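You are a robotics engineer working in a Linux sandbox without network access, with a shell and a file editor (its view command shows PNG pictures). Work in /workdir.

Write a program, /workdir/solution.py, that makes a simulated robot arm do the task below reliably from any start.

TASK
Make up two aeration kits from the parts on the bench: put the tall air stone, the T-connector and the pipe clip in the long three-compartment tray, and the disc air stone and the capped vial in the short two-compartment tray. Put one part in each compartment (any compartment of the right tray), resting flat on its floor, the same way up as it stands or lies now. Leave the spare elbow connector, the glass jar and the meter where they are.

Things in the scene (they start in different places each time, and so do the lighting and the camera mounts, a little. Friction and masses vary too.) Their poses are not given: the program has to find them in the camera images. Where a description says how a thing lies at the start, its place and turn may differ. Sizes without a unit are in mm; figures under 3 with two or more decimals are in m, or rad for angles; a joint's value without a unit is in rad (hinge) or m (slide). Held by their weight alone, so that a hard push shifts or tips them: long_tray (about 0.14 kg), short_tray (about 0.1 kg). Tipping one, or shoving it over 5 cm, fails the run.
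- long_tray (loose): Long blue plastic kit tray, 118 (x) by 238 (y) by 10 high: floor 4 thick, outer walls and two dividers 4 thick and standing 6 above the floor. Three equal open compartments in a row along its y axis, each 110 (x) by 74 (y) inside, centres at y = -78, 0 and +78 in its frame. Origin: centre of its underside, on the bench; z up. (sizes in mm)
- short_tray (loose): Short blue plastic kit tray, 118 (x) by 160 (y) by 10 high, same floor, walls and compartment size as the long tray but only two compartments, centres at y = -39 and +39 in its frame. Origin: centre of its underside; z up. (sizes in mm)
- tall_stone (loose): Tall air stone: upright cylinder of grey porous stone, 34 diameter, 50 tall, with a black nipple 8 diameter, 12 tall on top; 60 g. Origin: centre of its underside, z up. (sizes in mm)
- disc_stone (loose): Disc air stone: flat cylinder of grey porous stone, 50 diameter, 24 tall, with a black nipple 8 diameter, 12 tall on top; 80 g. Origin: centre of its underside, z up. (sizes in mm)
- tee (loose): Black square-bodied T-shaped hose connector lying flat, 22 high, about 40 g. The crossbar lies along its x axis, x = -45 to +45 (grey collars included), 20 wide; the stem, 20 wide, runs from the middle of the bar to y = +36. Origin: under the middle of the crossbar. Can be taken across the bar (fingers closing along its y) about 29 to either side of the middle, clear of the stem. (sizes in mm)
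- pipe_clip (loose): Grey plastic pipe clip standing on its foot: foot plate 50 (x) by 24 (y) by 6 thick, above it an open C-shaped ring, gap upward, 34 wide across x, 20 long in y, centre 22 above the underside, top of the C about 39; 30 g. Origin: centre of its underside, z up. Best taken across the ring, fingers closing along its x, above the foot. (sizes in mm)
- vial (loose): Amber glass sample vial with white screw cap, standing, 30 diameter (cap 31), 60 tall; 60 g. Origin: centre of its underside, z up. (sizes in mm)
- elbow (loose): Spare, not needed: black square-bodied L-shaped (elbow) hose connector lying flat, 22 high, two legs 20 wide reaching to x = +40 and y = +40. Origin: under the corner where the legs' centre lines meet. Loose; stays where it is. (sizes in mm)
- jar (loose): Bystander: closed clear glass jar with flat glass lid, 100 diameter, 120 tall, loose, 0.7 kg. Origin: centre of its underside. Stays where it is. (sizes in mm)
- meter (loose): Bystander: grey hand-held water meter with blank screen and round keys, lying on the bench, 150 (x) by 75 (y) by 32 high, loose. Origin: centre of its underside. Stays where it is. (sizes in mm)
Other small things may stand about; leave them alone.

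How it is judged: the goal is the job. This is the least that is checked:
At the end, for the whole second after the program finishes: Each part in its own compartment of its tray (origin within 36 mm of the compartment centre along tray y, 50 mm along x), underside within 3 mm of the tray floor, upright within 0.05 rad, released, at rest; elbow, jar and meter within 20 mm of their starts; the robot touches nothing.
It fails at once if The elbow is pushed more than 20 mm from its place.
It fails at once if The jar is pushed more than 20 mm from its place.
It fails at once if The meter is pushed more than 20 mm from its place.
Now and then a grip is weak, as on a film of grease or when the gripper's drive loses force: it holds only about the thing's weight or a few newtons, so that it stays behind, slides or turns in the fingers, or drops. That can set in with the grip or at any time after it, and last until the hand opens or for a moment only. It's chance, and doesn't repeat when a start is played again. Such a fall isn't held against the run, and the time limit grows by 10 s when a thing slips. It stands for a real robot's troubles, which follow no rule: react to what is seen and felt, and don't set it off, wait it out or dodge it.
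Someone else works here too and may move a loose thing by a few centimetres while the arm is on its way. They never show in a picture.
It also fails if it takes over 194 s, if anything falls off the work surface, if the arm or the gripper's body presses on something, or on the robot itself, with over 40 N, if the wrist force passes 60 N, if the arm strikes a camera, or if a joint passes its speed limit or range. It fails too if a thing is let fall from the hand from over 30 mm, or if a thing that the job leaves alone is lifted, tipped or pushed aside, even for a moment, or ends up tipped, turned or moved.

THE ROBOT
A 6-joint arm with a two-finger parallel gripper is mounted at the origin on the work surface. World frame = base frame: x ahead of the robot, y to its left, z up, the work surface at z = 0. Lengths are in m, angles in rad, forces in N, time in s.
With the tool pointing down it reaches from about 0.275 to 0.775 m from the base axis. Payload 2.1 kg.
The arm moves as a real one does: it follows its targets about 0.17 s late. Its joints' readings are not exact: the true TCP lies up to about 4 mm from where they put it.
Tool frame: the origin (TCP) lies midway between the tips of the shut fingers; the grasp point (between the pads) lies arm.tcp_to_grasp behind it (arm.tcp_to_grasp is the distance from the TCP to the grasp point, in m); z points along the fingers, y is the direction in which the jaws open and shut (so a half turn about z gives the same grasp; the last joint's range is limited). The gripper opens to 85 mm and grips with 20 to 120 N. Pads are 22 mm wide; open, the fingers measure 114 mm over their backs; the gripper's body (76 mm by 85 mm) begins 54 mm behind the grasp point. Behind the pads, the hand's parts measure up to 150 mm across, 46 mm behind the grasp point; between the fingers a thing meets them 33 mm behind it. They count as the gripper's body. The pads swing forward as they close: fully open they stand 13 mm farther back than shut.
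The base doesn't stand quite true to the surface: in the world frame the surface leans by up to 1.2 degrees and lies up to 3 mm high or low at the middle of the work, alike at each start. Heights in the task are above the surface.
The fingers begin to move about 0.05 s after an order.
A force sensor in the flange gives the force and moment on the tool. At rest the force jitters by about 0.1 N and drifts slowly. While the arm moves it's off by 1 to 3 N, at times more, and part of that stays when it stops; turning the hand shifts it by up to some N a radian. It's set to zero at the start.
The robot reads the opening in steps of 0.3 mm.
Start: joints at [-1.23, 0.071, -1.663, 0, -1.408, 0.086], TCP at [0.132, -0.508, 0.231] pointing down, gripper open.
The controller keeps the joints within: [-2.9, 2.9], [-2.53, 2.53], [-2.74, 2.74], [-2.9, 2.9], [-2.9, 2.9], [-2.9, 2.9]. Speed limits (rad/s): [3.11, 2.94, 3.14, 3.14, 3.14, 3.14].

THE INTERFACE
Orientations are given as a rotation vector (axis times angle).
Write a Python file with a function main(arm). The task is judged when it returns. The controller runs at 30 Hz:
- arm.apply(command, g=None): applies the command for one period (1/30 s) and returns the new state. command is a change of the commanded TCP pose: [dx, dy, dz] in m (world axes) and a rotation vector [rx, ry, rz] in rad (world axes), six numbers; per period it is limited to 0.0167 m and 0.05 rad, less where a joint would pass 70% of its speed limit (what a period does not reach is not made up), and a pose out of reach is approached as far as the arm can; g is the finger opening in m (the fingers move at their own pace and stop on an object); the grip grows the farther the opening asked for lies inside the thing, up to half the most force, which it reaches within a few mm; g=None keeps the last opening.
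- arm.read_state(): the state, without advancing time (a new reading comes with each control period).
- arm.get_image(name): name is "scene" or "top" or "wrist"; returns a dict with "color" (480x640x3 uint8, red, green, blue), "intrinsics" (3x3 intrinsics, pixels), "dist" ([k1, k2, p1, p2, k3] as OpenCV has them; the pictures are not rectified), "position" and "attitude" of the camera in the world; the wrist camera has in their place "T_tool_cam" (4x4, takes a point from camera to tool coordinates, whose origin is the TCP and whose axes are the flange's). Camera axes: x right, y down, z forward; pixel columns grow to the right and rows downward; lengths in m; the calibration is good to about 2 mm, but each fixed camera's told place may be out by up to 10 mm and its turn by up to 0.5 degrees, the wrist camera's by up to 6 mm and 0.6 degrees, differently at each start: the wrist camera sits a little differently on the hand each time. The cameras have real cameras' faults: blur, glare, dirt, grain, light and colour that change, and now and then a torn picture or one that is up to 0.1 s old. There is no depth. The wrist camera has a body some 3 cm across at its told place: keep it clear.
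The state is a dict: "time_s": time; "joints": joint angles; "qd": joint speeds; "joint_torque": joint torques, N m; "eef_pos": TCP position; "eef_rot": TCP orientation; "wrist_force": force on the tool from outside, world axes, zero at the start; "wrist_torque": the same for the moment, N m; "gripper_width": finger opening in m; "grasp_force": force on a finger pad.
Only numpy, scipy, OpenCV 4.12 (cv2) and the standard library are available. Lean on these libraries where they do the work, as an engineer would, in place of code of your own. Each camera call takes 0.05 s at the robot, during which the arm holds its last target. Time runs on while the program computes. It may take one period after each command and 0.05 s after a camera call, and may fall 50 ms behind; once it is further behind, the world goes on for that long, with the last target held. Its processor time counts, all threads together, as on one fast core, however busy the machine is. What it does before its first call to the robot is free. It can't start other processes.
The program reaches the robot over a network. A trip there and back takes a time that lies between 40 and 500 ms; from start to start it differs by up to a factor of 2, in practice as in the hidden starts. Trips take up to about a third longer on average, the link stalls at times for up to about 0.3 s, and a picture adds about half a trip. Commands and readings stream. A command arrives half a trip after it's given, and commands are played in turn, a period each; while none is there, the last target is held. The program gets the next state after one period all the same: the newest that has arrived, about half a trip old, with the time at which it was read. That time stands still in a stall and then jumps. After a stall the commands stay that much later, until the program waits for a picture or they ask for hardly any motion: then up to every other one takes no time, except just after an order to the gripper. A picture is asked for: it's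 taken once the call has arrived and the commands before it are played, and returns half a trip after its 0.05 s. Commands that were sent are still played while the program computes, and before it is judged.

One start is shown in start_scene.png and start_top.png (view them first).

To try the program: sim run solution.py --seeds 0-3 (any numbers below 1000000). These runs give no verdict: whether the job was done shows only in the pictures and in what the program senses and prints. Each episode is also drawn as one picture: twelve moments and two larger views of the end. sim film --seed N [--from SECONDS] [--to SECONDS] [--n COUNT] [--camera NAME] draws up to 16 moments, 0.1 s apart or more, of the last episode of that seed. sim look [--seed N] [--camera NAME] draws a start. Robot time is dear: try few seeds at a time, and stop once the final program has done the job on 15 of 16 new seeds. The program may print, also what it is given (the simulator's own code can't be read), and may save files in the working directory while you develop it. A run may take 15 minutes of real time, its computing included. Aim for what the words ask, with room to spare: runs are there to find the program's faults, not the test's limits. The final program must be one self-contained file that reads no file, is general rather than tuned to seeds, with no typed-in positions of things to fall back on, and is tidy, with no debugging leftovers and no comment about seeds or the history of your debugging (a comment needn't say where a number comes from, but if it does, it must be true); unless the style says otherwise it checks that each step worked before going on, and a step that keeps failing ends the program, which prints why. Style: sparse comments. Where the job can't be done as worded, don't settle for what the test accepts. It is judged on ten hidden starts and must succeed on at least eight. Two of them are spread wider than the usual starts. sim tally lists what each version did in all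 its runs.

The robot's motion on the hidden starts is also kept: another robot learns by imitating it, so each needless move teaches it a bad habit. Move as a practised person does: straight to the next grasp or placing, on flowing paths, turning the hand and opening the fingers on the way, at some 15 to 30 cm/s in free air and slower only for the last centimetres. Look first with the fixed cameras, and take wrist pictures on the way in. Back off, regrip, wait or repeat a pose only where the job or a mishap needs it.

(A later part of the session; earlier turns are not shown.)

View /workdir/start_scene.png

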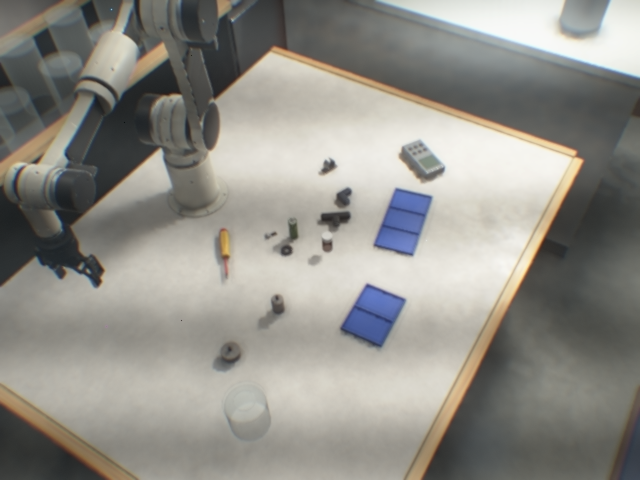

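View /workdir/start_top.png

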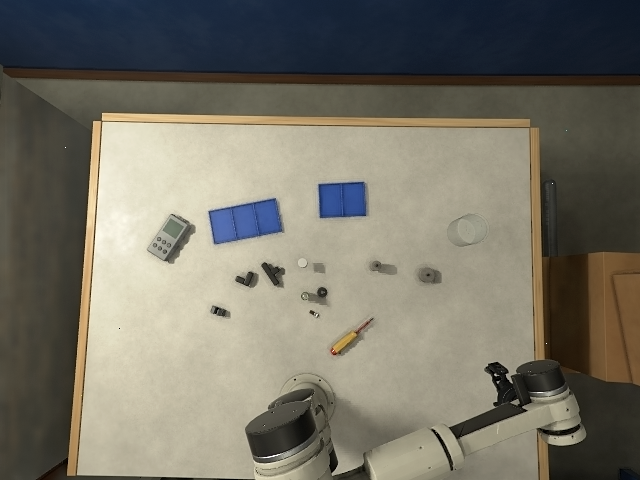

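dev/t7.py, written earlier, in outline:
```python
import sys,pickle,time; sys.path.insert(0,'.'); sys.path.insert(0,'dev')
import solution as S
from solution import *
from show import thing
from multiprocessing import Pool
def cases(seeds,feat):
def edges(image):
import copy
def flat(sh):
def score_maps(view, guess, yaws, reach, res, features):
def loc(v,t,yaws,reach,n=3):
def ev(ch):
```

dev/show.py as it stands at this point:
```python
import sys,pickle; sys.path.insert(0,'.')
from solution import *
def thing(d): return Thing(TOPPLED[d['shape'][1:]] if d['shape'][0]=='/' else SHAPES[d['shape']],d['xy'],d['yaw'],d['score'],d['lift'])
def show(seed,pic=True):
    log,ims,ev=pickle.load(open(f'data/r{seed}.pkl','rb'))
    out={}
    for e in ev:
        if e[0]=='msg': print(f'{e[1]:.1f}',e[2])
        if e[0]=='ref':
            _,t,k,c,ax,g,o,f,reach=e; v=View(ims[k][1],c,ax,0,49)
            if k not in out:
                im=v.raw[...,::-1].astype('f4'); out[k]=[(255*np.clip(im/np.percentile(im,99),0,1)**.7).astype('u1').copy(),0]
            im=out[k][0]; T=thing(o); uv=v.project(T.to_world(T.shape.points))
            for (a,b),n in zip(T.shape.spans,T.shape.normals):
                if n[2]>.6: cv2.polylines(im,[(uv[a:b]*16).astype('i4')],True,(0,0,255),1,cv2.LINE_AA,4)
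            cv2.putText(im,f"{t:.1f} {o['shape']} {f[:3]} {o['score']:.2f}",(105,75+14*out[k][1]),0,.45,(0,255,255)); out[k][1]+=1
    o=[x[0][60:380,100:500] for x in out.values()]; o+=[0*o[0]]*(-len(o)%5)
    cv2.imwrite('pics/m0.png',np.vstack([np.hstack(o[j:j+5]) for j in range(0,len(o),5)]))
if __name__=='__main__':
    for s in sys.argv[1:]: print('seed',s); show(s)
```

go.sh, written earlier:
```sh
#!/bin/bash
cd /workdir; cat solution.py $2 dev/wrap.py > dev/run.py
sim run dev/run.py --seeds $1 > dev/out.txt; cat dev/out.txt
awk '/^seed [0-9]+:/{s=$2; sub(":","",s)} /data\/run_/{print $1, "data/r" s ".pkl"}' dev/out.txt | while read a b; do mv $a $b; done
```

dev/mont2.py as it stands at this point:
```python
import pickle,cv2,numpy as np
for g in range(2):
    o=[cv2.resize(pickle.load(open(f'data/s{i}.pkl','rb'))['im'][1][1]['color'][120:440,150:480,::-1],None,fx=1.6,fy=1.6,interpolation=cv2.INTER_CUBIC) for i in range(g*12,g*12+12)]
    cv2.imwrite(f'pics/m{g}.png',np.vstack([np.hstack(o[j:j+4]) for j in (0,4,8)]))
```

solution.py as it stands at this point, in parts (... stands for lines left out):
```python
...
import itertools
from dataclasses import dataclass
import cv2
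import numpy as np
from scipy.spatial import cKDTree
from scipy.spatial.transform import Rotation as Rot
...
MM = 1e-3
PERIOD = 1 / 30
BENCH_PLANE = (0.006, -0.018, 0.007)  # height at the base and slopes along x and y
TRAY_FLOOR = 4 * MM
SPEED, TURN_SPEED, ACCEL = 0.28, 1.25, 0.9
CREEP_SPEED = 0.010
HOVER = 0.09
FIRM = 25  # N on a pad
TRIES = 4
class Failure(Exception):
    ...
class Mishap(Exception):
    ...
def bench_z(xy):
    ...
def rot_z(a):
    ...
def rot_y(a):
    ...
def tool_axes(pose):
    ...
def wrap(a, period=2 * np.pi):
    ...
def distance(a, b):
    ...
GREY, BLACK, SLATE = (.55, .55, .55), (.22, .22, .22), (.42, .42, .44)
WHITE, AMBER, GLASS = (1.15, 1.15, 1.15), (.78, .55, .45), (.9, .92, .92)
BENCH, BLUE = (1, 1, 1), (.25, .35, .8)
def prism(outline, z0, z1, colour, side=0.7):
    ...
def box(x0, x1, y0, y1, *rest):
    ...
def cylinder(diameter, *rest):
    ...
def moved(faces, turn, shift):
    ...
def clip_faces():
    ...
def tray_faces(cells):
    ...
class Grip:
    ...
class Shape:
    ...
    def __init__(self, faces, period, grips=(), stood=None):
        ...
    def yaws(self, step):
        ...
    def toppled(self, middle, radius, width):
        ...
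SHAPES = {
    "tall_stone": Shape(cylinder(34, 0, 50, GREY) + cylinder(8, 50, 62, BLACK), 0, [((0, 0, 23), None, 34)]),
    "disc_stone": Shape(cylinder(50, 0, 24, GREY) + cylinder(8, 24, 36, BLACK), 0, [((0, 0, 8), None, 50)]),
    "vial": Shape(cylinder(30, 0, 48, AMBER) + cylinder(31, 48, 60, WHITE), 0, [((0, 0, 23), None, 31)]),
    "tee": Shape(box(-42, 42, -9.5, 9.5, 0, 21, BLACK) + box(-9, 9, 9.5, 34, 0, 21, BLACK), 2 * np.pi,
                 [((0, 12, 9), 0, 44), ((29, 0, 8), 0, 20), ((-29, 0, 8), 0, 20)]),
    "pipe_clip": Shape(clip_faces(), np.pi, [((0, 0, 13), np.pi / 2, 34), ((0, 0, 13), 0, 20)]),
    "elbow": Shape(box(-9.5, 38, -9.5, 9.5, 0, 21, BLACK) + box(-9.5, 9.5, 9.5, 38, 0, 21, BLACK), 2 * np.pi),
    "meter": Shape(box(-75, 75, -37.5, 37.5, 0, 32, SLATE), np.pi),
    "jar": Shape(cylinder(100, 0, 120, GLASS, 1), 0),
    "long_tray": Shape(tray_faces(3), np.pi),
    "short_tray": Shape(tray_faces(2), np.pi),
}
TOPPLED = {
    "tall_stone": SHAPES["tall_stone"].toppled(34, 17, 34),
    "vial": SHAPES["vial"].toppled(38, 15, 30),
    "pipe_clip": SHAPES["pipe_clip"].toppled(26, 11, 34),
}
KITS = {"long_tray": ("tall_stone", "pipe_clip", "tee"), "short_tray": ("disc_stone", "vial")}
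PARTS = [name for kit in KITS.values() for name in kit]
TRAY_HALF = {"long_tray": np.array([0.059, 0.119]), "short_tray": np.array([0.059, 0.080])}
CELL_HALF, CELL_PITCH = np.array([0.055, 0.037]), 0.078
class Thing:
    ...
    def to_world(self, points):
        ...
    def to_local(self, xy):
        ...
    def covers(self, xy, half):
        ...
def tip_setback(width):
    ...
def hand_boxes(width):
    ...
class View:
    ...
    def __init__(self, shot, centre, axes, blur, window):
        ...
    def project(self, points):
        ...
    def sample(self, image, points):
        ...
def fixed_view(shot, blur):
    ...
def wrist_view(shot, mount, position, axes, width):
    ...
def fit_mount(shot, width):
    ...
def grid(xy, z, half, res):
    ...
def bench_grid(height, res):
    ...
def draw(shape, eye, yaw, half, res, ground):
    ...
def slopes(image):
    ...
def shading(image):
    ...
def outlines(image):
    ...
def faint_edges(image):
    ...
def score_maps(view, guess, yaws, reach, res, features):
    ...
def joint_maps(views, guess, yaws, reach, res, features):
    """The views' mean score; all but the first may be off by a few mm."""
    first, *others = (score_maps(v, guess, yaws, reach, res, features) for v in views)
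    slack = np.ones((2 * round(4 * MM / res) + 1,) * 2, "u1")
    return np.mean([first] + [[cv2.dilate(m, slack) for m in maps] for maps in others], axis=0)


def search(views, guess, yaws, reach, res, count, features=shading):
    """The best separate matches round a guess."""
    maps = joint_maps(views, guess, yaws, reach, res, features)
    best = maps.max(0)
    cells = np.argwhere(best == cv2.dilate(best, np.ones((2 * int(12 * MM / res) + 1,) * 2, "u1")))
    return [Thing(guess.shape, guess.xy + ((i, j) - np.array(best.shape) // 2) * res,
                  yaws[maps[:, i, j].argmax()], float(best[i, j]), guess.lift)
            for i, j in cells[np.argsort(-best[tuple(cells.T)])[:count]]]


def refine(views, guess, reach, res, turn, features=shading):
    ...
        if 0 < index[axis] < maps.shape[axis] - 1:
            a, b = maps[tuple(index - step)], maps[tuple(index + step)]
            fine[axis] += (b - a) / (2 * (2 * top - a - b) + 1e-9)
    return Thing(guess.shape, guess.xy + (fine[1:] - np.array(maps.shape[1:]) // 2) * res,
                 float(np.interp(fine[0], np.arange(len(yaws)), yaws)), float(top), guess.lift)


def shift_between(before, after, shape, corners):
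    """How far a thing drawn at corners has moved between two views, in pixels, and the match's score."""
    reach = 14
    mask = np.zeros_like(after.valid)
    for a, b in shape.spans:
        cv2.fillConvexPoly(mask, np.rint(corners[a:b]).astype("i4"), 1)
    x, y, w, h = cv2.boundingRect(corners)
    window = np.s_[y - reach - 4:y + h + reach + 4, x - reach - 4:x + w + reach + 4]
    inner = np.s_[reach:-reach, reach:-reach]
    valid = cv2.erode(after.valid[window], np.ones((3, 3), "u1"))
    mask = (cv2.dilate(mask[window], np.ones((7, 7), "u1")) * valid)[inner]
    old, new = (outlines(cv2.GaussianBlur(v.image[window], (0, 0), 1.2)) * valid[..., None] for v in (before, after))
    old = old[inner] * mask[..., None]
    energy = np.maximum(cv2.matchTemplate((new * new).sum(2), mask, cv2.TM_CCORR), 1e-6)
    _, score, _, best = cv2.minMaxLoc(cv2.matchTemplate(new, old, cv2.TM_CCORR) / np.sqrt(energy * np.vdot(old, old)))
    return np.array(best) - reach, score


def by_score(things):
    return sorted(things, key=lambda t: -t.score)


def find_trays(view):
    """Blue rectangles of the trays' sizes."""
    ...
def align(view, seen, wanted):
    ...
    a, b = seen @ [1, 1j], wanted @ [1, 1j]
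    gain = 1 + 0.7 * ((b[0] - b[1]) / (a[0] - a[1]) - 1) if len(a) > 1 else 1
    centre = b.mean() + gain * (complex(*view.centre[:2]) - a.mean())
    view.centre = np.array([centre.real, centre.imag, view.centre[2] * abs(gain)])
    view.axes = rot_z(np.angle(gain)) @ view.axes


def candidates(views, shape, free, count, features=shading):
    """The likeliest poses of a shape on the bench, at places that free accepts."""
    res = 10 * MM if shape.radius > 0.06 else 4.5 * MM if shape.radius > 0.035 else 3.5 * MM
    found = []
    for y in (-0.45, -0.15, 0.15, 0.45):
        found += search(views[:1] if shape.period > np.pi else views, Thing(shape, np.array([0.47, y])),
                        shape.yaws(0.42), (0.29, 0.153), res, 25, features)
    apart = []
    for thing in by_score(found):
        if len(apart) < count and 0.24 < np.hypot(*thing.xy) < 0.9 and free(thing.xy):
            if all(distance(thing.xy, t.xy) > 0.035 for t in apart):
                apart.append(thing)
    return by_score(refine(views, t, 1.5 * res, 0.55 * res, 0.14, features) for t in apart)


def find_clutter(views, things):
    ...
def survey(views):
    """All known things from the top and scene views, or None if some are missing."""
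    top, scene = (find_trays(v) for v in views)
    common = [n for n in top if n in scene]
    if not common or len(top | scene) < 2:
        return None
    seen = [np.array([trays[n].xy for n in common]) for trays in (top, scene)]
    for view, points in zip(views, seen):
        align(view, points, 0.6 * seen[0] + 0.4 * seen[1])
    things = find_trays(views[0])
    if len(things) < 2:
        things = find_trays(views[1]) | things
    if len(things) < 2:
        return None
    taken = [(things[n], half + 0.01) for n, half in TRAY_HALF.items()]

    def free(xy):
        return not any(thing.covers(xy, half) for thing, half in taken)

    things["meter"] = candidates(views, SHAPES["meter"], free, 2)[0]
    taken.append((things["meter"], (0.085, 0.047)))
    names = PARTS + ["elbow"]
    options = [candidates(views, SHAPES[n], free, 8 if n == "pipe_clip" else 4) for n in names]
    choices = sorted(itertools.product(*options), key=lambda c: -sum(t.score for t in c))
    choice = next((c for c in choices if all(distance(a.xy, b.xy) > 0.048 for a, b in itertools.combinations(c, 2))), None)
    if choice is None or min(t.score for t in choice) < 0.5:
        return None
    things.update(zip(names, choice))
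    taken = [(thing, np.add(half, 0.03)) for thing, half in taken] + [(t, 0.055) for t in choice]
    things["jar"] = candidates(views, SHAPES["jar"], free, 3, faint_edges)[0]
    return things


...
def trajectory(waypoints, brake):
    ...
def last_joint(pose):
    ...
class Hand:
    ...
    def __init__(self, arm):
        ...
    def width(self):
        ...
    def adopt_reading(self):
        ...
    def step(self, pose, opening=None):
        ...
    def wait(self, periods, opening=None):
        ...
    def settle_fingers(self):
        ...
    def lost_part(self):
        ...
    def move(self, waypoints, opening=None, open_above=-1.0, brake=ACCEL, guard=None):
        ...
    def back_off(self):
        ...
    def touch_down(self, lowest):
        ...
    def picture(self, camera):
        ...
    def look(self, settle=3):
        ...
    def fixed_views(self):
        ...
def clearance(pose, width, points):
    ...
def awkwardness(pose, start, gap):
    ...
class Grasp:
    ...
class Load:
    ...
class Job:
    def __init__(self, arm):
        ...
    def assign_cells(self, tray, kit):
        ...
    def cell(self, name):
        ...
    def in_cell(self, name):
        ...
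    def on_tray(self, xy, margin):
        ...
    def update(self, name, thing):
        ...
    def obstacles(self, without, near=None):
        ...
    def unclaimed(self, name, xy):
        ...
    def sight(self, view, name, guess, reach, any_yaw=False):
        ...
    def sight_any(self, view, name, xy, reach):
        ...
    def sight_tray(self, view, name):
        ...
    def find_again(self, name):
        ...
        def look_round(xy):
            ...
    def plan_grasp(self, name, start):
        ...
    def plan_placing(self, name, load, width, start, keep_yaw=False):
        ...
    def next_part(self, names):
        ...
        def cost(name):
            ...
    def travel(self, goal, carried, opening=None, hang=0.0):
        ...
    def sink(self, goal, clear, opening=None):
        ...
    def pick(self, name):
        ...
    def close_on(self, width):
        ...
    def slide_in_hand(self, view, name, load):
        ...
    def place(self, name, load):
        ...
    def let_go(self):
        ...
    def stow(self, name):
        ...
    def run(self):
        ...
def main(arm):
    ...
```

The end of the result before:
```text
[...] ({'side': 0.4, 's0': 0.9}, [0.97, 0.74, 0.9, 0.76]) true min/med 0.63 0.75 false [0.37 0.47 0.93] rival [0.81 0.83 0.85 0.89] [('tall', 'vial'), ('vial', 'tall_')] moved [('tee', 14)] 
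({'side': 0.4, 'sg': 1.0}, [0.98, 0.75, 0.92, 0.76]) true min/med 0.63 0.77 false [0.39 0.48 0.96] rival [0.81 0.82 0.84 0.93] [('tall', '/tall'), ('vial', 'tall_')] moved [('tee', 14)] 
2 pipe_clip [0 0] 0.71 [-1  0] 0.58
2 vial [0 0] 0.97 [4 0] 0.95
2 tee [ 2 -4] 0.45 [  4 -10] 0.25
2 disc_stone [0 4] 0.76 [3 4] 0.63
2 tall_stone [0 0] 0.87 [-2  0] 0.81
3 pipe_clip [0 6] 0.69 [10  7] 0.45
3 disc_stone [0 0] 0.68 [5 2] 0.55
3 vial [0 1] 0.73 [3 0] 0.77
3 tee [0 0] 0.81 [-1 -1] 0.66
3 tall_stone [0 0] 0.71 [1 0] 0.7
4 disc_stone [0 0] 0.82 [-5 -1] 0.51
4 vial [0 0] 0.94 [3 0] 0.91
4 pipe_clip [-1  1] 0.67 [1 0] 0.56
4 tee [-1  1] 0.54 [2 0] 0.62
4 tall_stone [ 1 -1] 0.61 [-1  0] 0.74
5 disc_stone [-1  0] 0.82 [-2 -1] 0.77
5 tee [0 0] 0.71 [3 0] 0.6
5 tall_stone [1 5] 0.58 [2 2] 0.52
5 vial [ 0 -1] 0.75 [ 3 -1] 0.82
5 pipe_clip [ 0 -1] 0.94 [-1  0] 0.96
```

```bash
cd /workdir; cat > dev/tee.py <<'E'
def DEVMAIN(arm):
    j=Job(arm); h=j.hand
    def look(n,yaw):
        t=j.things[n]; j.travel(np.r_[t.to_world(t.shape.grips[0].tips if t.shape.grips else np.zeros(3))[:2],bench_z(t.xy)+HOVER,yaw,0],None,.07); h.look(); arm.ev.append(('hover',len(arm.ims)-1,n,_t(t)))
    y=j.plan_grasp('tee',h.pose).pose[3]
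    look('tee',y); look('tee',y+np.pi/2*np.sign(last_joint(h.pose))); look('elbow',h.pose[3])
E
dev/go.sh 6-17 dev/tee.py | grep -E "^seed.*(ran|stop)|upset|Error"
cat > dev/t9.py <<'E'
import sys; sys.path.insert(0,'dev')
from t7 import *
Q.update(side=.5); S.score_maps=score_maps
H=[]
for sd in range(6,18):
    log,ims,ev=pickle.load(open(f'data/r{sd}.pkl','rb')); V={e[1]:e for e in ev if e[0]=='view'}
    def vw(k): _,k,m,st=V[k]; return wrist_view(ims[k][1],m,st['eef_pos'],Rot.from_rotvec(st['eef_rot']).as_matrix(),st['gripper_width'])
    H.append([(vw(e[1]),thing(e[3])) for e in ev if e[0]=='hover'])
if __name__=='__main__':
  o=[]
  for h in H:
    r=[loc(v,T,T.yaw+.2*np.arange(-1,2),.045)[0] for v,T in h]; o+=[ov(v,b) for (v,T),b in zip(h,r)]
    v,T=h[2]; c=loc(v,Thing(SHAPES['pipe_clip'],T.xy),SHAPES['pipe_clip'].yaws(.26),.03,1)[0]
    m=score_maps(h[0][0],r[0],[r[0].yaw],.02,1.1*MM,0)[0]; k=m.shape[0]//2; i,j=np.indices(m.shape)
    print(r[0].to_local(r[1].xy)*1e3,round(m[np.hypot(i-k,j-k)>5].max()/m.max(),2),r[0].to_local(h[0][1].xy+r[2].xy-h[2][1].xy)*1e3,[round(x.score,2) for x in r+[c]])
  cv2.imwrite('pics/m0.png',np.vstack([np.hstack(o[j:j+6]) for j in range(0,36,6)]))
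E
OMP_NUM_THREADS=1 python dev/t9.py
```

View /workdir/pics/m0.png

```text
seed 6: ran (9.61 s, 1.17 s of it while the program computed)
seed 7: ran (10.05 s, 1.15 s of it while the program computed)
seed 8: ran (8.56 s, 1.11 s of it while the program computed)
seed 9: ran (8.47 s, 1.03 s of it while the program computed)
seed 10: ran (10.32 s, 0.92 s of it while the program computed)
seed 11: ran (8.87 s, 0.94 s of it while the program computed)
seed 12: ran (9.5 s, 0.96 s of it while the program computed)
seed 13: ran (9.27 s, 1.07 s of it while the program computed)
  peaks (forces smoothed over 0.04 s; joint_speed as a share of its limit): {'wrist_N': 1.02, 'joint_speed': 0.39}; upsets: ['tall_stone was moved 32 mm at 2.8 s']
seed 14: ran (8.91 s, 0.98 s of it while the program computed)
seed 15: ran (10.52 s, 0.97 s of it while the program computed)
seed 16: ran (8.57 s, 1.05 s of it while the program computed)
seed 17: ran (11.38 s, 1.04 s of it while the program computed)
[-0.61  0.99] 0.7 [ 1.14 -1.2 ] [0.74, 0.61, 0.65, 0.41]
[-2.73 -0.53] 0.78 [-4.49  0.53] [0.82, 0.66, 0.77, 0.51]
[-2.58 11.67] 0.75 [-6.29 12.34] [0.74, 0.72, 0.71, 0.36]
[1.9  1.67] 0.78 [ 4.99 -0.3 ] [0.65, 0.55, 0.68, 0.45]
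[1.7  0.34] 0.74 [-1.04  0.09] [0.73, 0.56, 0.62, 0.48]
[-1.34 -0.52] 0.93 [-2.65 -1.14] [0.77, 0.77, 0.77, 0.47]
[-2.52 -2.03] 0.8 [-2.34 -0.99] [0.64, 0.62, 0.59, 0.43]
[ 1.67 -1.27] 0.82 [ 0.4  -1.94] [0.77, 0.74, 0.74, 0.46]
[-3.71 -1.75] 0.79 [-5.13 -0.64] [0.79, 0.77, 0.77, 0.48]
[-3.24 13.58] 0.72 [2.81 1.59] [0.7, 0.5, 0.66, 0.38]
[ 0.05 -0.16] 0.72 [-7.44 -1.24] [0.88, 0.67, 0.72, 0.53]
[-3.03 -0.61] 0.66 [-3.45  1.07] [0.84, 0.84, 0.85, 0.54]
```

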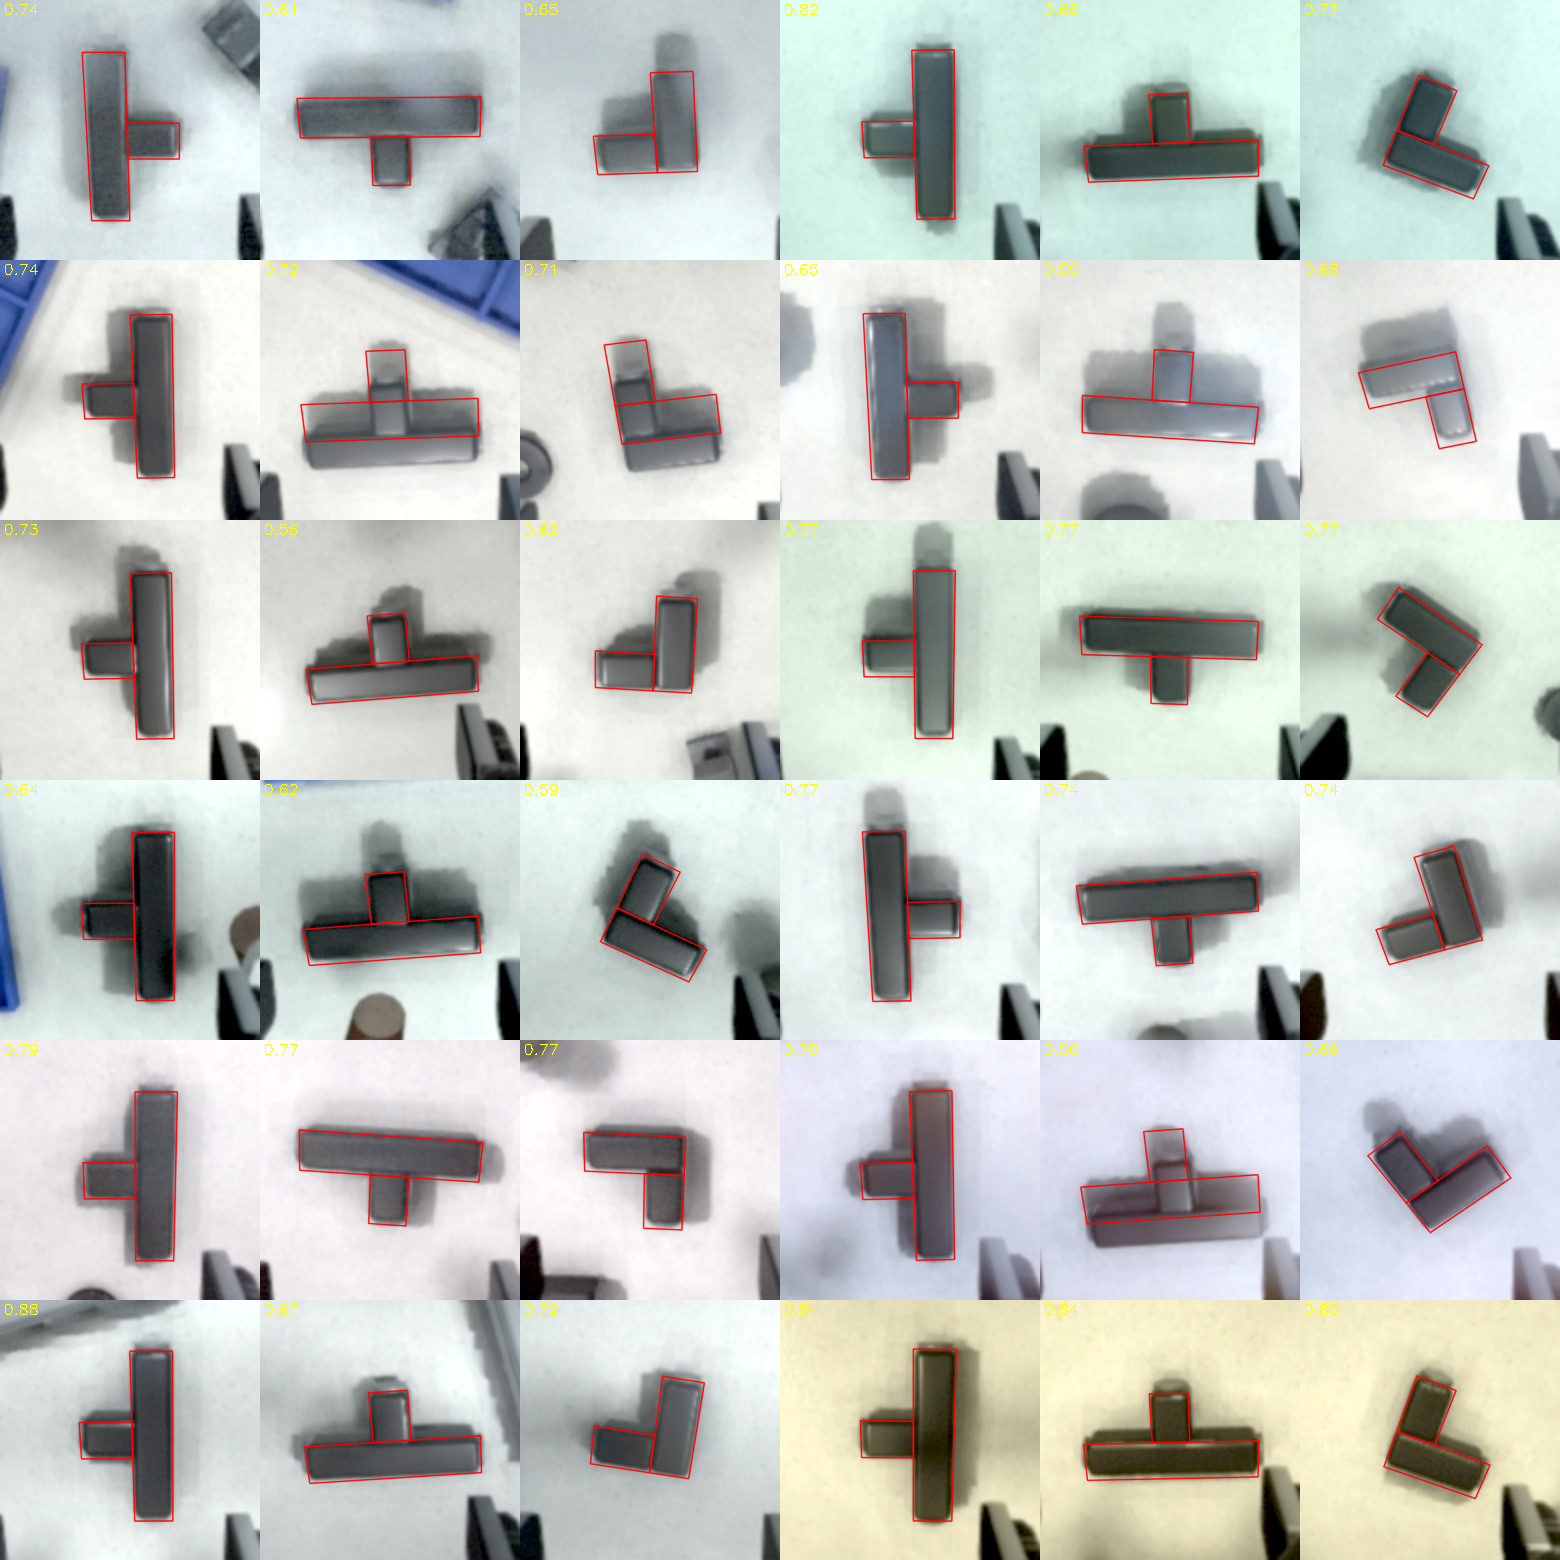

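```bash
cd /workdir; python - <<'E'
import sys,pickle; sys.path.insert(0,'.')
from solution import *
D=[]
for i in range(64):
    d=pickle.load(open(f'data/s{i}.pkl','rb')); sh=d['im'][4][1]; m,f=fit_mount(sh,d['state']['gripper_width']); D.append(np.r_[(m-sh['T_tool_cam'])[:3,3]*1e3,f])
D=np.array(D); print(D.mean(0).round(2),D.std(0).round(2),D.min(0).round(2),D.max(0).round(2))
E
grep -n "" solution.py | sed -n '255,345p'
```

```text
[ 0.68 -0.36  0.71  0.8 ] [2.83 2.19 2.67 0.05] [-4.9  -4.9  -4.8   0.61] [5.2 4.9 5.6 0.9]
255:    grey = cv2.GaussianBlur(view.raw.mean(2, dtype="f4"), (0, 0), 1)
256:    grey /= np.percentile(grey[::4, ::4], 80)
257:    slope = cv2.merge([cv2.Sobel(grey, -1, 1, 0), cv2.Sobel(grey, -1, 0, 1)])
258:    shift = np.zeros(3)
259:    for step in (1.5 * MM, 0.4 * MM):
260:        shifts = shift + step * np.array(list(itertools.product(range(-5, 6), repeat=3)))
261:        fits = np.tanh((view.sample(slope, np.array(points) - shifts[:, None]) * normals).sum(2)).mean(1)
262:        shift = shifts[fits.argmax()]
263:    mount[:3, 3] += shift
264:    return mount, fits.max()
265:
266:
267:def grid(xy, z, half, res):
268:    """Points of a level plane; rows run along x, columns along y."""
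269:    x, y = np.meshgrid(*(c + np.arange(-h, h + 1) * res for c, h in zip(xy, half)), indexing="ij")
270:    return np.dstack([x, y, np.full(x.shape, z)])
271:
272:
273:def bench_grid(height, res):
274:    points = grid((0.52, 0), height, (int(0.34 / res), int(0.62 / res)), res)
275:    points[..., 2] += bench_z(points.transpose(2, 0, 1))
276:    return points
277:
278:
279:def draw(shape, eye, yaw, half, res, ground):
280:    """The shape and its cover as seen from eye, laid on the plane at its mid-height."""
281:    turn = rot_z(yaw)
282:    p = shape.points @ turn.T
283:    p = eye[:2] + (p[:, :2] - eye[:2]) * (eye[2] - shape.height / 2) / (eye[2] - p[:, 2:])
284:    p = np.rint(((p[:, ::-1] / res + half) * 3 + 1) * 16).astype("i4")
285:    size = 2 * half + 1
286:    canvas = np.empty((3 * size, 3 * size, 4), "u1")
287:    cv2.rectangle(canvas, (0, 0), (3 * size, 3 * size), (*(160.0 * c for c in ground), 0), -1)
288:    for k in np.flatnonzero(((eye @ turn - shape.anchors) * shape.normals).sum(1) > 0):
289:        cv2.fillConvexPoly(canvas, p[slice(*shape.spans[k])], (*shape.colours[k], 160), cv2.LINE_8, 4)
290:    canvas = cv2.resize(canvas, (size, size), interpolation=cv2.INTER_AREA).astype("f4") / 160
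291:    return canvas[..., :3], canvas[..., 3]
292:
293:
294:def slopes(image):
295:    return cv2.Sobel(image, -1, 1, 0, scale=1 / 8), cv2.Sobel(image, -1, 0, 1, scale=1 / 8)
296:
297:
298:def shading(image):
299:    """Features for things on the bare bench: signed edges and redness."""
300:    red, green, blue = cv2.split(image)
301:    gx, gy = slopes((red + green + blue) / 3)
302:    gain = 1 / np.sqrt(np.sqrt(gx * gx + gy * gy + 0.03 ** 2))
303:    return cv2.merge([gx * gain, gy * gain, red - green])
304:
305:
306:def outlines(image):
307:    """Features for things before any background: the directions of colour edges."""
308:    gx, gy = slopes(image)
309:    mean = np.full((1, 3), 1 / 3)
310:    a, b = cv2.transform(gx * gx - gy * gy, mean), cv2.transform(2 * gx * gy, mean)
311:    gain = (np.hypot(a, b) + 0.015 ** 2) ** -0.8
312:    return cv2.merge([a * gain, b * gain])
313:
314:
315:def faint_edges(image):
316:    """Features for clear glass: weak but sharp edges, without the slopes of soft shadows."""
317:    grey = cv2.transform(image, np.full((1, 3), 1 / 3))
318:    gx, gy = slopes(grey - cv2.GaussianBlur(grey, (0, 0), 2.5))
319:    gain = 1 / np.sqrt(gx * gx + gy * gy + 0.01 ** 2) ** 0.7
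320:    return cv2.merge([gx * gain, gy * gain])
321:
322:
323:def score_maps(view, guess, yaws, reach, res, features):
324:    """Correlation of the drawn shape with the picture, for each yaw and each shift up to reach."""
325:    shape, z = guess.shape, bench_z(guess.xy) + guess.lift
326:    eye = view.centre - [*guess.xy, z]
327:    lean = (np.hypot(*eye[:2]) + shape.radius) / (eye[2] - shape.height)
328:    half = int((shape.radius + min(lean, 2.5) * shape.height / 2) / res) + 4
329:    uv = view.project(grid(guess.xy, z + shape.height / 2, half + np.rint(np.full(2, reach) / res).astype(int), res))
330:    image, valid = (cv2.remap(a, uv, None, cv2.INTER_LINEAR, borderMode=cv2.BORDER_REPLICATE)
331:                    for a in (view.image, view.valid))
332:    seen = features(cv2.GaussianBlur(image, (0, 0), 0.6)) * valid[..., None]
333:    energy = np.einsum("ijk,ijk->ij", seen, seen) + np.float32(0.02 ** 2)
334:    maps = []
335:    for yaw in yaws:
336:        drawn, cover = draw(shape, eye, yaw, half, res, BLUE if features is outlines else BENCH)
337:        mask = np.minimum(cv2.GaussianBlur(cover, (0, 0), 1.5) * 5, 1)
338:        model = features(cv2.GaussianBlur(drawn, (0, 0), max(0.7, view.blur / res)))
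339:        weighted = model * mask[..., None]
340:        norm = np.maximum(cv2.matchTemplate(energy, mask, cv2.TM_CCORR), 1e-6) * np.vdot(weighted, model)
341:        maps.append(cv2.matchTemplate(seen, weighted, cv2.TM_CCORR) / np.sqrt(norm))
342:    return np.array(maps)
343:
344:
345:def joint_maps(views, guess, yaws, reach, res, features):
```

```bash
cd /workdir; python - <<'E'
s=open('solution.py').read()
def cut(a,b,new):
    global s
    i=s.index(a); j=s.index(b,i); s=s[:i]+new+s[j:]
def rep(a,b):
    global s
    assert a in s,a
    s=s.replace(a,b)
cut("def draw(","def shift_between",'''def lay_out(view, guess, reach, res):
    """The picture round a guess and its valid part, laid on the level plane at the shape's mid-height.

    Also the camera's place relative to the guess, and half the size of a drawing in cells.
    """
    shape, z = guess.shape, bench_z(guess.xy) + guess.lift
    eye = view.centre - [*guess.xy, z]
    lean = (np.hypot(*eye[:2]) + shape.radius) / (eye[2] - shape.height)
    half = int((shape.radius + min(lean, 2.5) * shape.height / 2) / res) + 4
    uv = view.project(grid(guess.xy, z + shape.height / 2, half + np.rint(np.full(2, reach) / res).astype(int), res))
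    image, valid = (cv2.remap(a, uv, None, cv2.INTER_LINEAR, borderMode=cv2.BORDER_REPLICATE)
                    for a in (view.image, view.valid))
    return cv2.GaussianBlur(image, (0, 0), 0.6), valid, eye, half


def draw(shape, eye, yaw, half, res, ground=BENCH, scale=1.0):
    """The shape and its cover as seen from eye, laid on the plane at its mid-height."""
    turn = rot_z(yaw)
    p = scale * shape.points @ turn.T
    p = eye[:2] + (p[:, :2] - eye[:2]) * (eye[2] - shape.height / 2) / (eye[2] - p[:, 2:])
    p = np.rint(((p[:, ::-1] / res + half) * 3 + 1) * 16).astype("i4")
    size = 2 * half + 1
    canvas = np.empty((3 * size, 3 * size, 4), "u1")
    cv2.rectangle(canvas, (0, 0), (3 * size, 3 * size), (*(160.0 * c for c in ground), 0), -1)
    for k in np.flatnonzero(((eye @ turn - shape.anchors) * shape.normals).sum(1) > 0):
        cv2.fillConvexPoly(canvas, p[slice(*shape.spans[k])], (*shape.colours[k], 160), cv2.LINE_8, 4)
    canvas = cv2.resize(canvas, (size, size), interpolation=cv2.INTER_AREA).astype("f4") / 160
    return canvas[..., :3], canvas[..., 3]


def grey(image):
    return cv2.transform(image, np.full((1, 3), 1 / 3))


def slopes(image):
    return cv2.Sobel(image, -1, 1, 0, scale=1 / 8), cv2.Sobel(image, -1, 0, 1, scale=1 / 8)


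def slide(image, template):
    return cv2.matchTemplate(image, template, cv2.TM_CCORR)


def shading(image):
    """Features for distant things on the bench: signed edges and redness."""
    gx, gy = slopes(grey(image))
    gain = 1 / np.sqrt(np.sqrt(gx * gx + gy * gy + 0.03 ** 2))
    return cv2.merge([gx * gain, gy * gain, image[..., 0] - image[..., 1]])


def faint_edges(image):
    """Features for clear glass: weak but sharp edges, without the slopes of soft shadows."""
    gx, gy = slopes(grey(image - cv2.GaussianBlur(image, (0, 0), 2.5)))
    gain = (gx * gx + gy * gy + 0.01 ** 2) ** -0.35
    return cv2.merge([gx * gain, gy * gain])


def edges(image, signed):
    """Features for close things: edge directions, evened out for contrast, and perhaps their signs."""
    gx, gy = slopes(image)
    a, b = grey(gx * gx - gy * gy), grey(2 * gx * gy)
    strength = np.hypot(a, b) + 0.015 ** 2
    level = 1 / np.sqrt(cv2.GaussianBlur(strength, (0, 0), 1.6))
    gain = level / np.sqrt(strength)
    return cv2.merge([a * gain, b * gain] + [0.5 * grey(g) * level for g in (gx, gy) if signed])


def likeness(view, guess, yaws, reach, res, features=shading):
    """Correlation of the drawn shape with the picture, for each yaw and each shift up to reach."""
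    image, valid, eye, half = lay_out(view, guess, reach, res)
    seen = features(image) * valid[..., None]
    energy = np.einsum("ijk,ijk->ij", seen, seen) + np.float32(0.02 ** 2)
    maps = []
    for yaw in yaws:
        drawn, cover = draw(guess.shape, eye, yaw, half, res)
        mask = np.minimum(cv2.GaussianBlur(cover, (0, 0), 1.5) * 5, 1)
        model = features(cv2.GaussianBlur(drawn, (0, 0), max(0.7, view.blur / res)))
        weighted = model * mask[..., None]
        maps.append(slide(seen, weighted) / np.sqrt(np.maximum(slide(energy, mask), 1e-6) * np.vdot(weighted, model)))
    return np.array(maps)


def glass_likeness(*args):
    return likeness(*args, faint_edges)


def edge_share(view, guess, yaws, reach, res):
    """The share of the drawn shape's edges that the picture shows, for each yaw and shift.

    A shadow cast towards the camera has the thing's outline too, but has no bare bench behind it.
    """
    image, valid, eye, half = lay_out(view, guess, reach, res)
    on_bench = not guess.lift
    seen = edges(image, on_bench) * valid[..., None]
    dark = np.clip((0.95 - grey(image)) / 0.2, 0, 1) * valid
    away = -eye[1::-1] / max(np.hypot(*eye[:2]), MM) * 3.5
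    maps = []
    for yaw in yaws:
        # Bevels and blur make the parts look slightly smaller than they are.
        drawn, cover = draw(guess.shape, eye, yaw, half, res, BENCH if on_bench else BLUE, 0.97)
        model = edges(cv2.GaussianBlur(drawn, (0, 0), 0.7), on_bench)
        weight = np.einsum("ijk,ijk->ij", model, model)
        share = slide(seen, model) / np.maximum(slide(valid, weight), 0.7 * weight.sum())
        if on_bench:
            behind = cv2.warpAffine(cover, np.c_[np.eye(2), away], cover.shape) * (1 - cv2.dilate(cover, None))
            share -= 0.15 * slide(dark, behind) / max(behind.sum(), 1)
        maps.append(share)
    return np.array(maps)


def joint_maps(views, guess, yaws, reach, res, scorer):
    """The views' mean score; all but the first may be off by a few mm."""
    first, *others = (scorer(v, guess, yaws, reach, res) for v in views)
    slack = np.ones((2 * round(4 * MM / res) + 1,) * 2, "u1")
    return np.mean([first] + [[cv2.dilate(m, slack) for m in maps] for maps in others], axis=0)


def search(views, guess, yaws, reach, res, count, scorer=likeness):
    """The best separate matches round a guess."""
    maps = joint_maps(views, guess, yaws, reach, res, scorer)
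    best = maps.max(0)
    cells = np.argwhere(best == cv2.dilate(best, np.ones((7, 7), "u1")))
    return [Thing(guess.shape, guess.xy + ((i, j) - np.array(best.shape) // 2) * res,
                  yaws[maps[:, i, j].argmax()], float(best[i, j]), guess.lift)
            for i, j in cells[np.argsort(-best[tuple(cells.T)])[:count]]]


def refine(views, guess, reach, res, turn, scorer=likeness):
    """The best match close to a guess, interpolated between the poses tried."""
    yaws = guess.yaw + turn * np.arange(-2, 3) if guess.shape.period and turn else [guess.yaw]
    maps = joint_maps(views, guess, yaws, reach, res, scorer)
    index = np.array(np.unravel_index(maps.argmax(), maps.shape))
    top, fine = maps[tuple(index)], index.astype(float)
    for axis, step in enumerate(np.eye(3, dtype=int)):
        if 0 < index[axis] < maps.shape[axis] - 1:
            a, b = maps[tuple(index - step)], maps[tuple(index + step)]
            fine[axis] += (b - a) / (2 * (2 * top - a - b) + 1e-9)
    return Thing(guess.shape, guess.xy + (fine[1:] - np.array(maps.shape[1:]) // 2) * res,
                 float(np.interp(fine[0], np.arange(len(yaws)), yaws)), float(top), guess.lift)


def close_matches(view, guess, yaws, reach, allowed, count):
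    """The best matches in a wrist view at allowed places, best first."""
    rough = [t for t in search([view], guess, yaws, reach, 2 * MM, 12, edge_share) if allowed(t.xy)][:count]
    return by_score(refine([view], t, 3.3 * MM, 1.1 * MM, 0.07, edge_share)
                    for t in rough if t.score >= 0.8 * rough[0].score)


''')
cut("def shift_between","def by_score",'''def shift_between(before, after, shape, corners):
    """How many pixels a thing with these corners has moved down between two wrist views, and the match's score."""
    reach = 14
    mask = np.zeros_like(after.valid)
    for a, b in shape.spans:
        cv2.fillConvexPoly(mask, np.rint(corners[a:b]).astype("i4"), 1)
    x, y, w, h = cv2.boundingRect(corners)
    window = np.s_[y - reach - 4:y + h + reach + 4, x - reach - 4:x + w + reach + 4]
    inner = np.s_[reach:-reach, reach:-reach]
    valid = cv2.erode(before.valid[window] * after.valid[window], None)
    mask = (cv2.dilate(mask[window], None, iterations=3) * valid)[inner]
    old, new = (edges(cv2.GaussianBlur(v.image[window], (0, 0), 1.0), False) * valid[..., None] for v in (before, after))
    old = old[inner] * mask[..., None]
    energy = np.maximum(slide((new * new).sum(2), mask), 1e-6)
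    _, score, _, best = cv2.minMaxLoc(slide(new, old) / np.sqrt(energy * np.vdot(old, old)))
    return best[1] - reach, score


''')
rep('''    grey = cv2.GaussianBlur(view.raw.mean(2, dtype="f4"), (0, 0), 1)
    grey /= np.percentile(grey[::4, ::4], 80)
    slope = cv2.merge([cv2.Sobel(grey, -1, 1, 0), cv2.Sobel(grey, -1, 0, 1)])
''','''    image = cv2.GaussianBlur(grey(view.raw.astype("f4")), (0, 0), 1)
    slope = cv2.merge(slopes(8 * image / np.percentile(image[::4, ::4], 80)))
''')
rep("count, features=shading):\n    \"\"\"The likeliest","count, scorer=likeness):\n    \"\"\"The likeliest"); rep("res, 25, features)","res, 25, scorer)"); rep("0.14, features)","0.14, scorer)"); rep("free, 3, faint_edges)","free, 3, glass_likeness)")
open('solution.py','w').write(s)
E
cat > dev/t10.py <<'E'
import sys,pickle,time; sys.path.insert(0,'.'); sys.path.insert(0,'dev')
from solution import *
from show import thing
np.set_printoptions(precision=2,suppress=True,linewidth=200)
def load(sd):
    log,ims,ev=pickle.load(open(f'data/r{sd}.pkl','rb')); V={e[1]:e for e in ev if e[0]=='view'}
    def vw(k): _,k,m,st=V[k]; return wrist_view(ims[k][1],m,st['eef_pos'],Rot.from_rotvec(st['eef_rot']).as_matrix(),st['gripper_width'])
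    return ev,vw
def cm(v,T,yaws=None,reach=.05,n=3): return close_matches(v,T,(T.yaw+.2*np.arange(-1,2) if T.shape.period else [0.]) if yaws is None else yaws,reach,lambda xy:True,n)
for sd in range(6,18):
    ev,vw=load(sd); h=[(vw(e[1]),thing(e[3])) for e in ev if e[0]=='hover']; t0=time.process_time()
    r=[cm(v,T) for v,T in h]; dt=(time.process_time()-t0)/3
    v,T=h[2]; c=cm(v,Thing(SHAPES['pipe_clip'],T.xy),SHAPES['pipe_clip'].yaws(.26),.03,1)[0]
    print(round(dt,3),r[0][0].to_local(r[1][0].xy)*1e3,[[round(x.score,2) for x in y] for y in r],round(c.score,2))
for sd in (2,3,4,5):
    ev,vw=load(sd); seen=set()
    for e in ev:
        if e[0]=='ref' and e[7]=='shading' and e[6]['shape'] in PARTS and e[2] not in seen:
            seen.add(e[2]); T=thing(e[6]); v=vw(e[2]); r=cm(v,T); n=e[6]['shape']; t0=time.process_time()
            riv=max((cm(v,Thing(SHAPES[m],T.xy),SHAPES[m].yaws(.4),.025,1)[0].score,m) for m in PARTS+['elbow'] if m!=n)
            print(sd,n,round(distance(r[0].xy,T.xy)*1e3),[round(x.score,2) for x in r],round(riv[0],2),riv[1],round(time.process_time()-t0,2),end=' ')
        if e[0]=='ref' and e[7]=='outlines':
            k=e[2]; T=thing(e[5]); a=vw(k); cs=a.project(T.to_world(T.shape.points))
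            print('inhand',np.array(shift_between(vw(k-2),vw(k-1),T.shape,cs)),'rel',np.array(shift_between(vw(k-1),a,T.shape,cs)),'none',np.array(shift_between(vw(k-1),vw(k-3),T.shape,cs)))
E
OMP_NUM_THREADS=1 python dev/t10.py
```

```text
0.051 [-0.65  1.09] [[0.65], [0.47], [0.59]] 0.34
0.048 [-2.73 -0.95] [[0.74], [0.57], [0.62]] 0.33
0.067 [-4.3  -4.37] [[0.67], [0.56, 0.54], [0.6, 0.57]] 0.22
0.056 [1.73 1.39] [[0.57], [0.52], [0.65]] 0.44
0.054 [ 1.85 -0.03] [[0.67], [0.51], [0.52]] 0.37
0.053 [-1.1  -0.41] [[0.72], [0.65], [0.64]] 0.37
0.051 [-1.24 -2.67] [[0.55], [0.59], [0.48]] 0.25
0.054 [ 1.56 -1.15] [[0.7], [0.61], [0.65]] 0.29
0.064 [-3.47 -1.63] [[0.69], [0.65, 0.55], [0.68]] 0.39
0.067 [-3.11  0.28] [[0.62], [0.41, 0.34], [0.54]] 0.21
0.055 [ 0.22 -0.42] [[0.74], [0.58], [0.56]] 0.34
0.053 [-2.95 -0.48] [[0.79], [0.74], [0.79]] 0.39
2 pipe_clip 1 [0.46] 0.39 elbow 0.24 inhand [0.   0.79] rel [0.   0.76] none [10.    0.21]
2 vial 0 [0.77] 0.42 tall_stone 0.28 inhand [0.   0.94] rel [0.   0.97] none [-7.   0.6]
2 tee 14 [0.67] 0.41 elbow 0.18 inhand [0.   0.36] rel [-4.    0.45] none [1.   0.22]
2 disc_stone 1 [0.7] 0.36 elbow 0.29 inhand [-1.    0.61] rel [5.   0.72] none [-14.     0.06]
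2 tall_stone 1 [0.5, 0.34] 0.38 pipe_clip 0.27 inhand [0.   0.82] rel [0.   0.82] none [-3.    0.27]
3 pipe_clip 2 [0.61] 0.38 elbow 0.25 inhand [1.   0.53] rel [6.   0.65] none [4.   0.29]
3 disc_stone 1 [0.71] 0.33 elbow 0.26 inhand [0.   0.53] rel [0.   0.67] none [14.    0.17]
3 vial 0 [0.83] 0.52 tall_stone 0.28 inhand [0.   0.77] rel [1.   0.73] none [-6.    0.68]
3 tee 1 [0.71] 0.47 elbow 0.19 inhand [-1.    0.74] rel [0.   0.82] none [-10.     0.41]
3 tall_stone 1 [0.63] 0.44 vial 0.29 3 tall_stone 1 [0.67] 0.49 vial 0.27 3 tall_stone 1 [0.63] 0.45 vial 0.27 inhand [0.   0.52] rel [0.   0.62] none [-14.     0.25]
4 disc_stone 1 [0.67] 0.36 elbow 0.29 inhand [2.   0.43] rel [0.   0.81] none [14.    0.27]
4 vial 0 [0.78] 0.52 tall_stone 0.27 inhand [0.   0.81] rel [0.   0.93] none [-8.   0.6]
4 pipe_clip 1 [0.71] 0.47 elbow 0.21 inhand [0.   0.74] rel [1.   0.68] none [2.   0.28]
4 tee 1 [0.63, 0.63] 0.4 pipe_clip 0.18 inhand [0.   0.52] rel [0.   0.49] none [-10.     0.24]
4 tall_stone 1 [0.6] 0.55 vial 0.3 inhand [1.   0.76] rel [0.   0.62] none [-8.    0.49]
5 disc_stone 0 [0.81] 0.35 pipe_clip 0.29 inhand [0.   0.74] rel [0.  0.8] none [-14.     0.14]
5 tee 2 [0.67] 0.44 elbow 0.18 inhand [0.   0.68] rel [0.   0.75] none [-14.     0.31]
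5 tall_stone 0 [0.68] 0.57 vial 0.28 inhand [1.   0.85] rel [6.  0.6] none [-14.     0.63]
5 vial 2 [0.61] 0.49 tall_stone 0.28 inhand [0.   0.79] rel [0.   0.77] none [-14.     0.37]
5 pipe_clip 1 [0.54] 0.46 elbow 0.23 inhand [0.   0.91] rel [-1.    0.92] none [1.  0.4]
```

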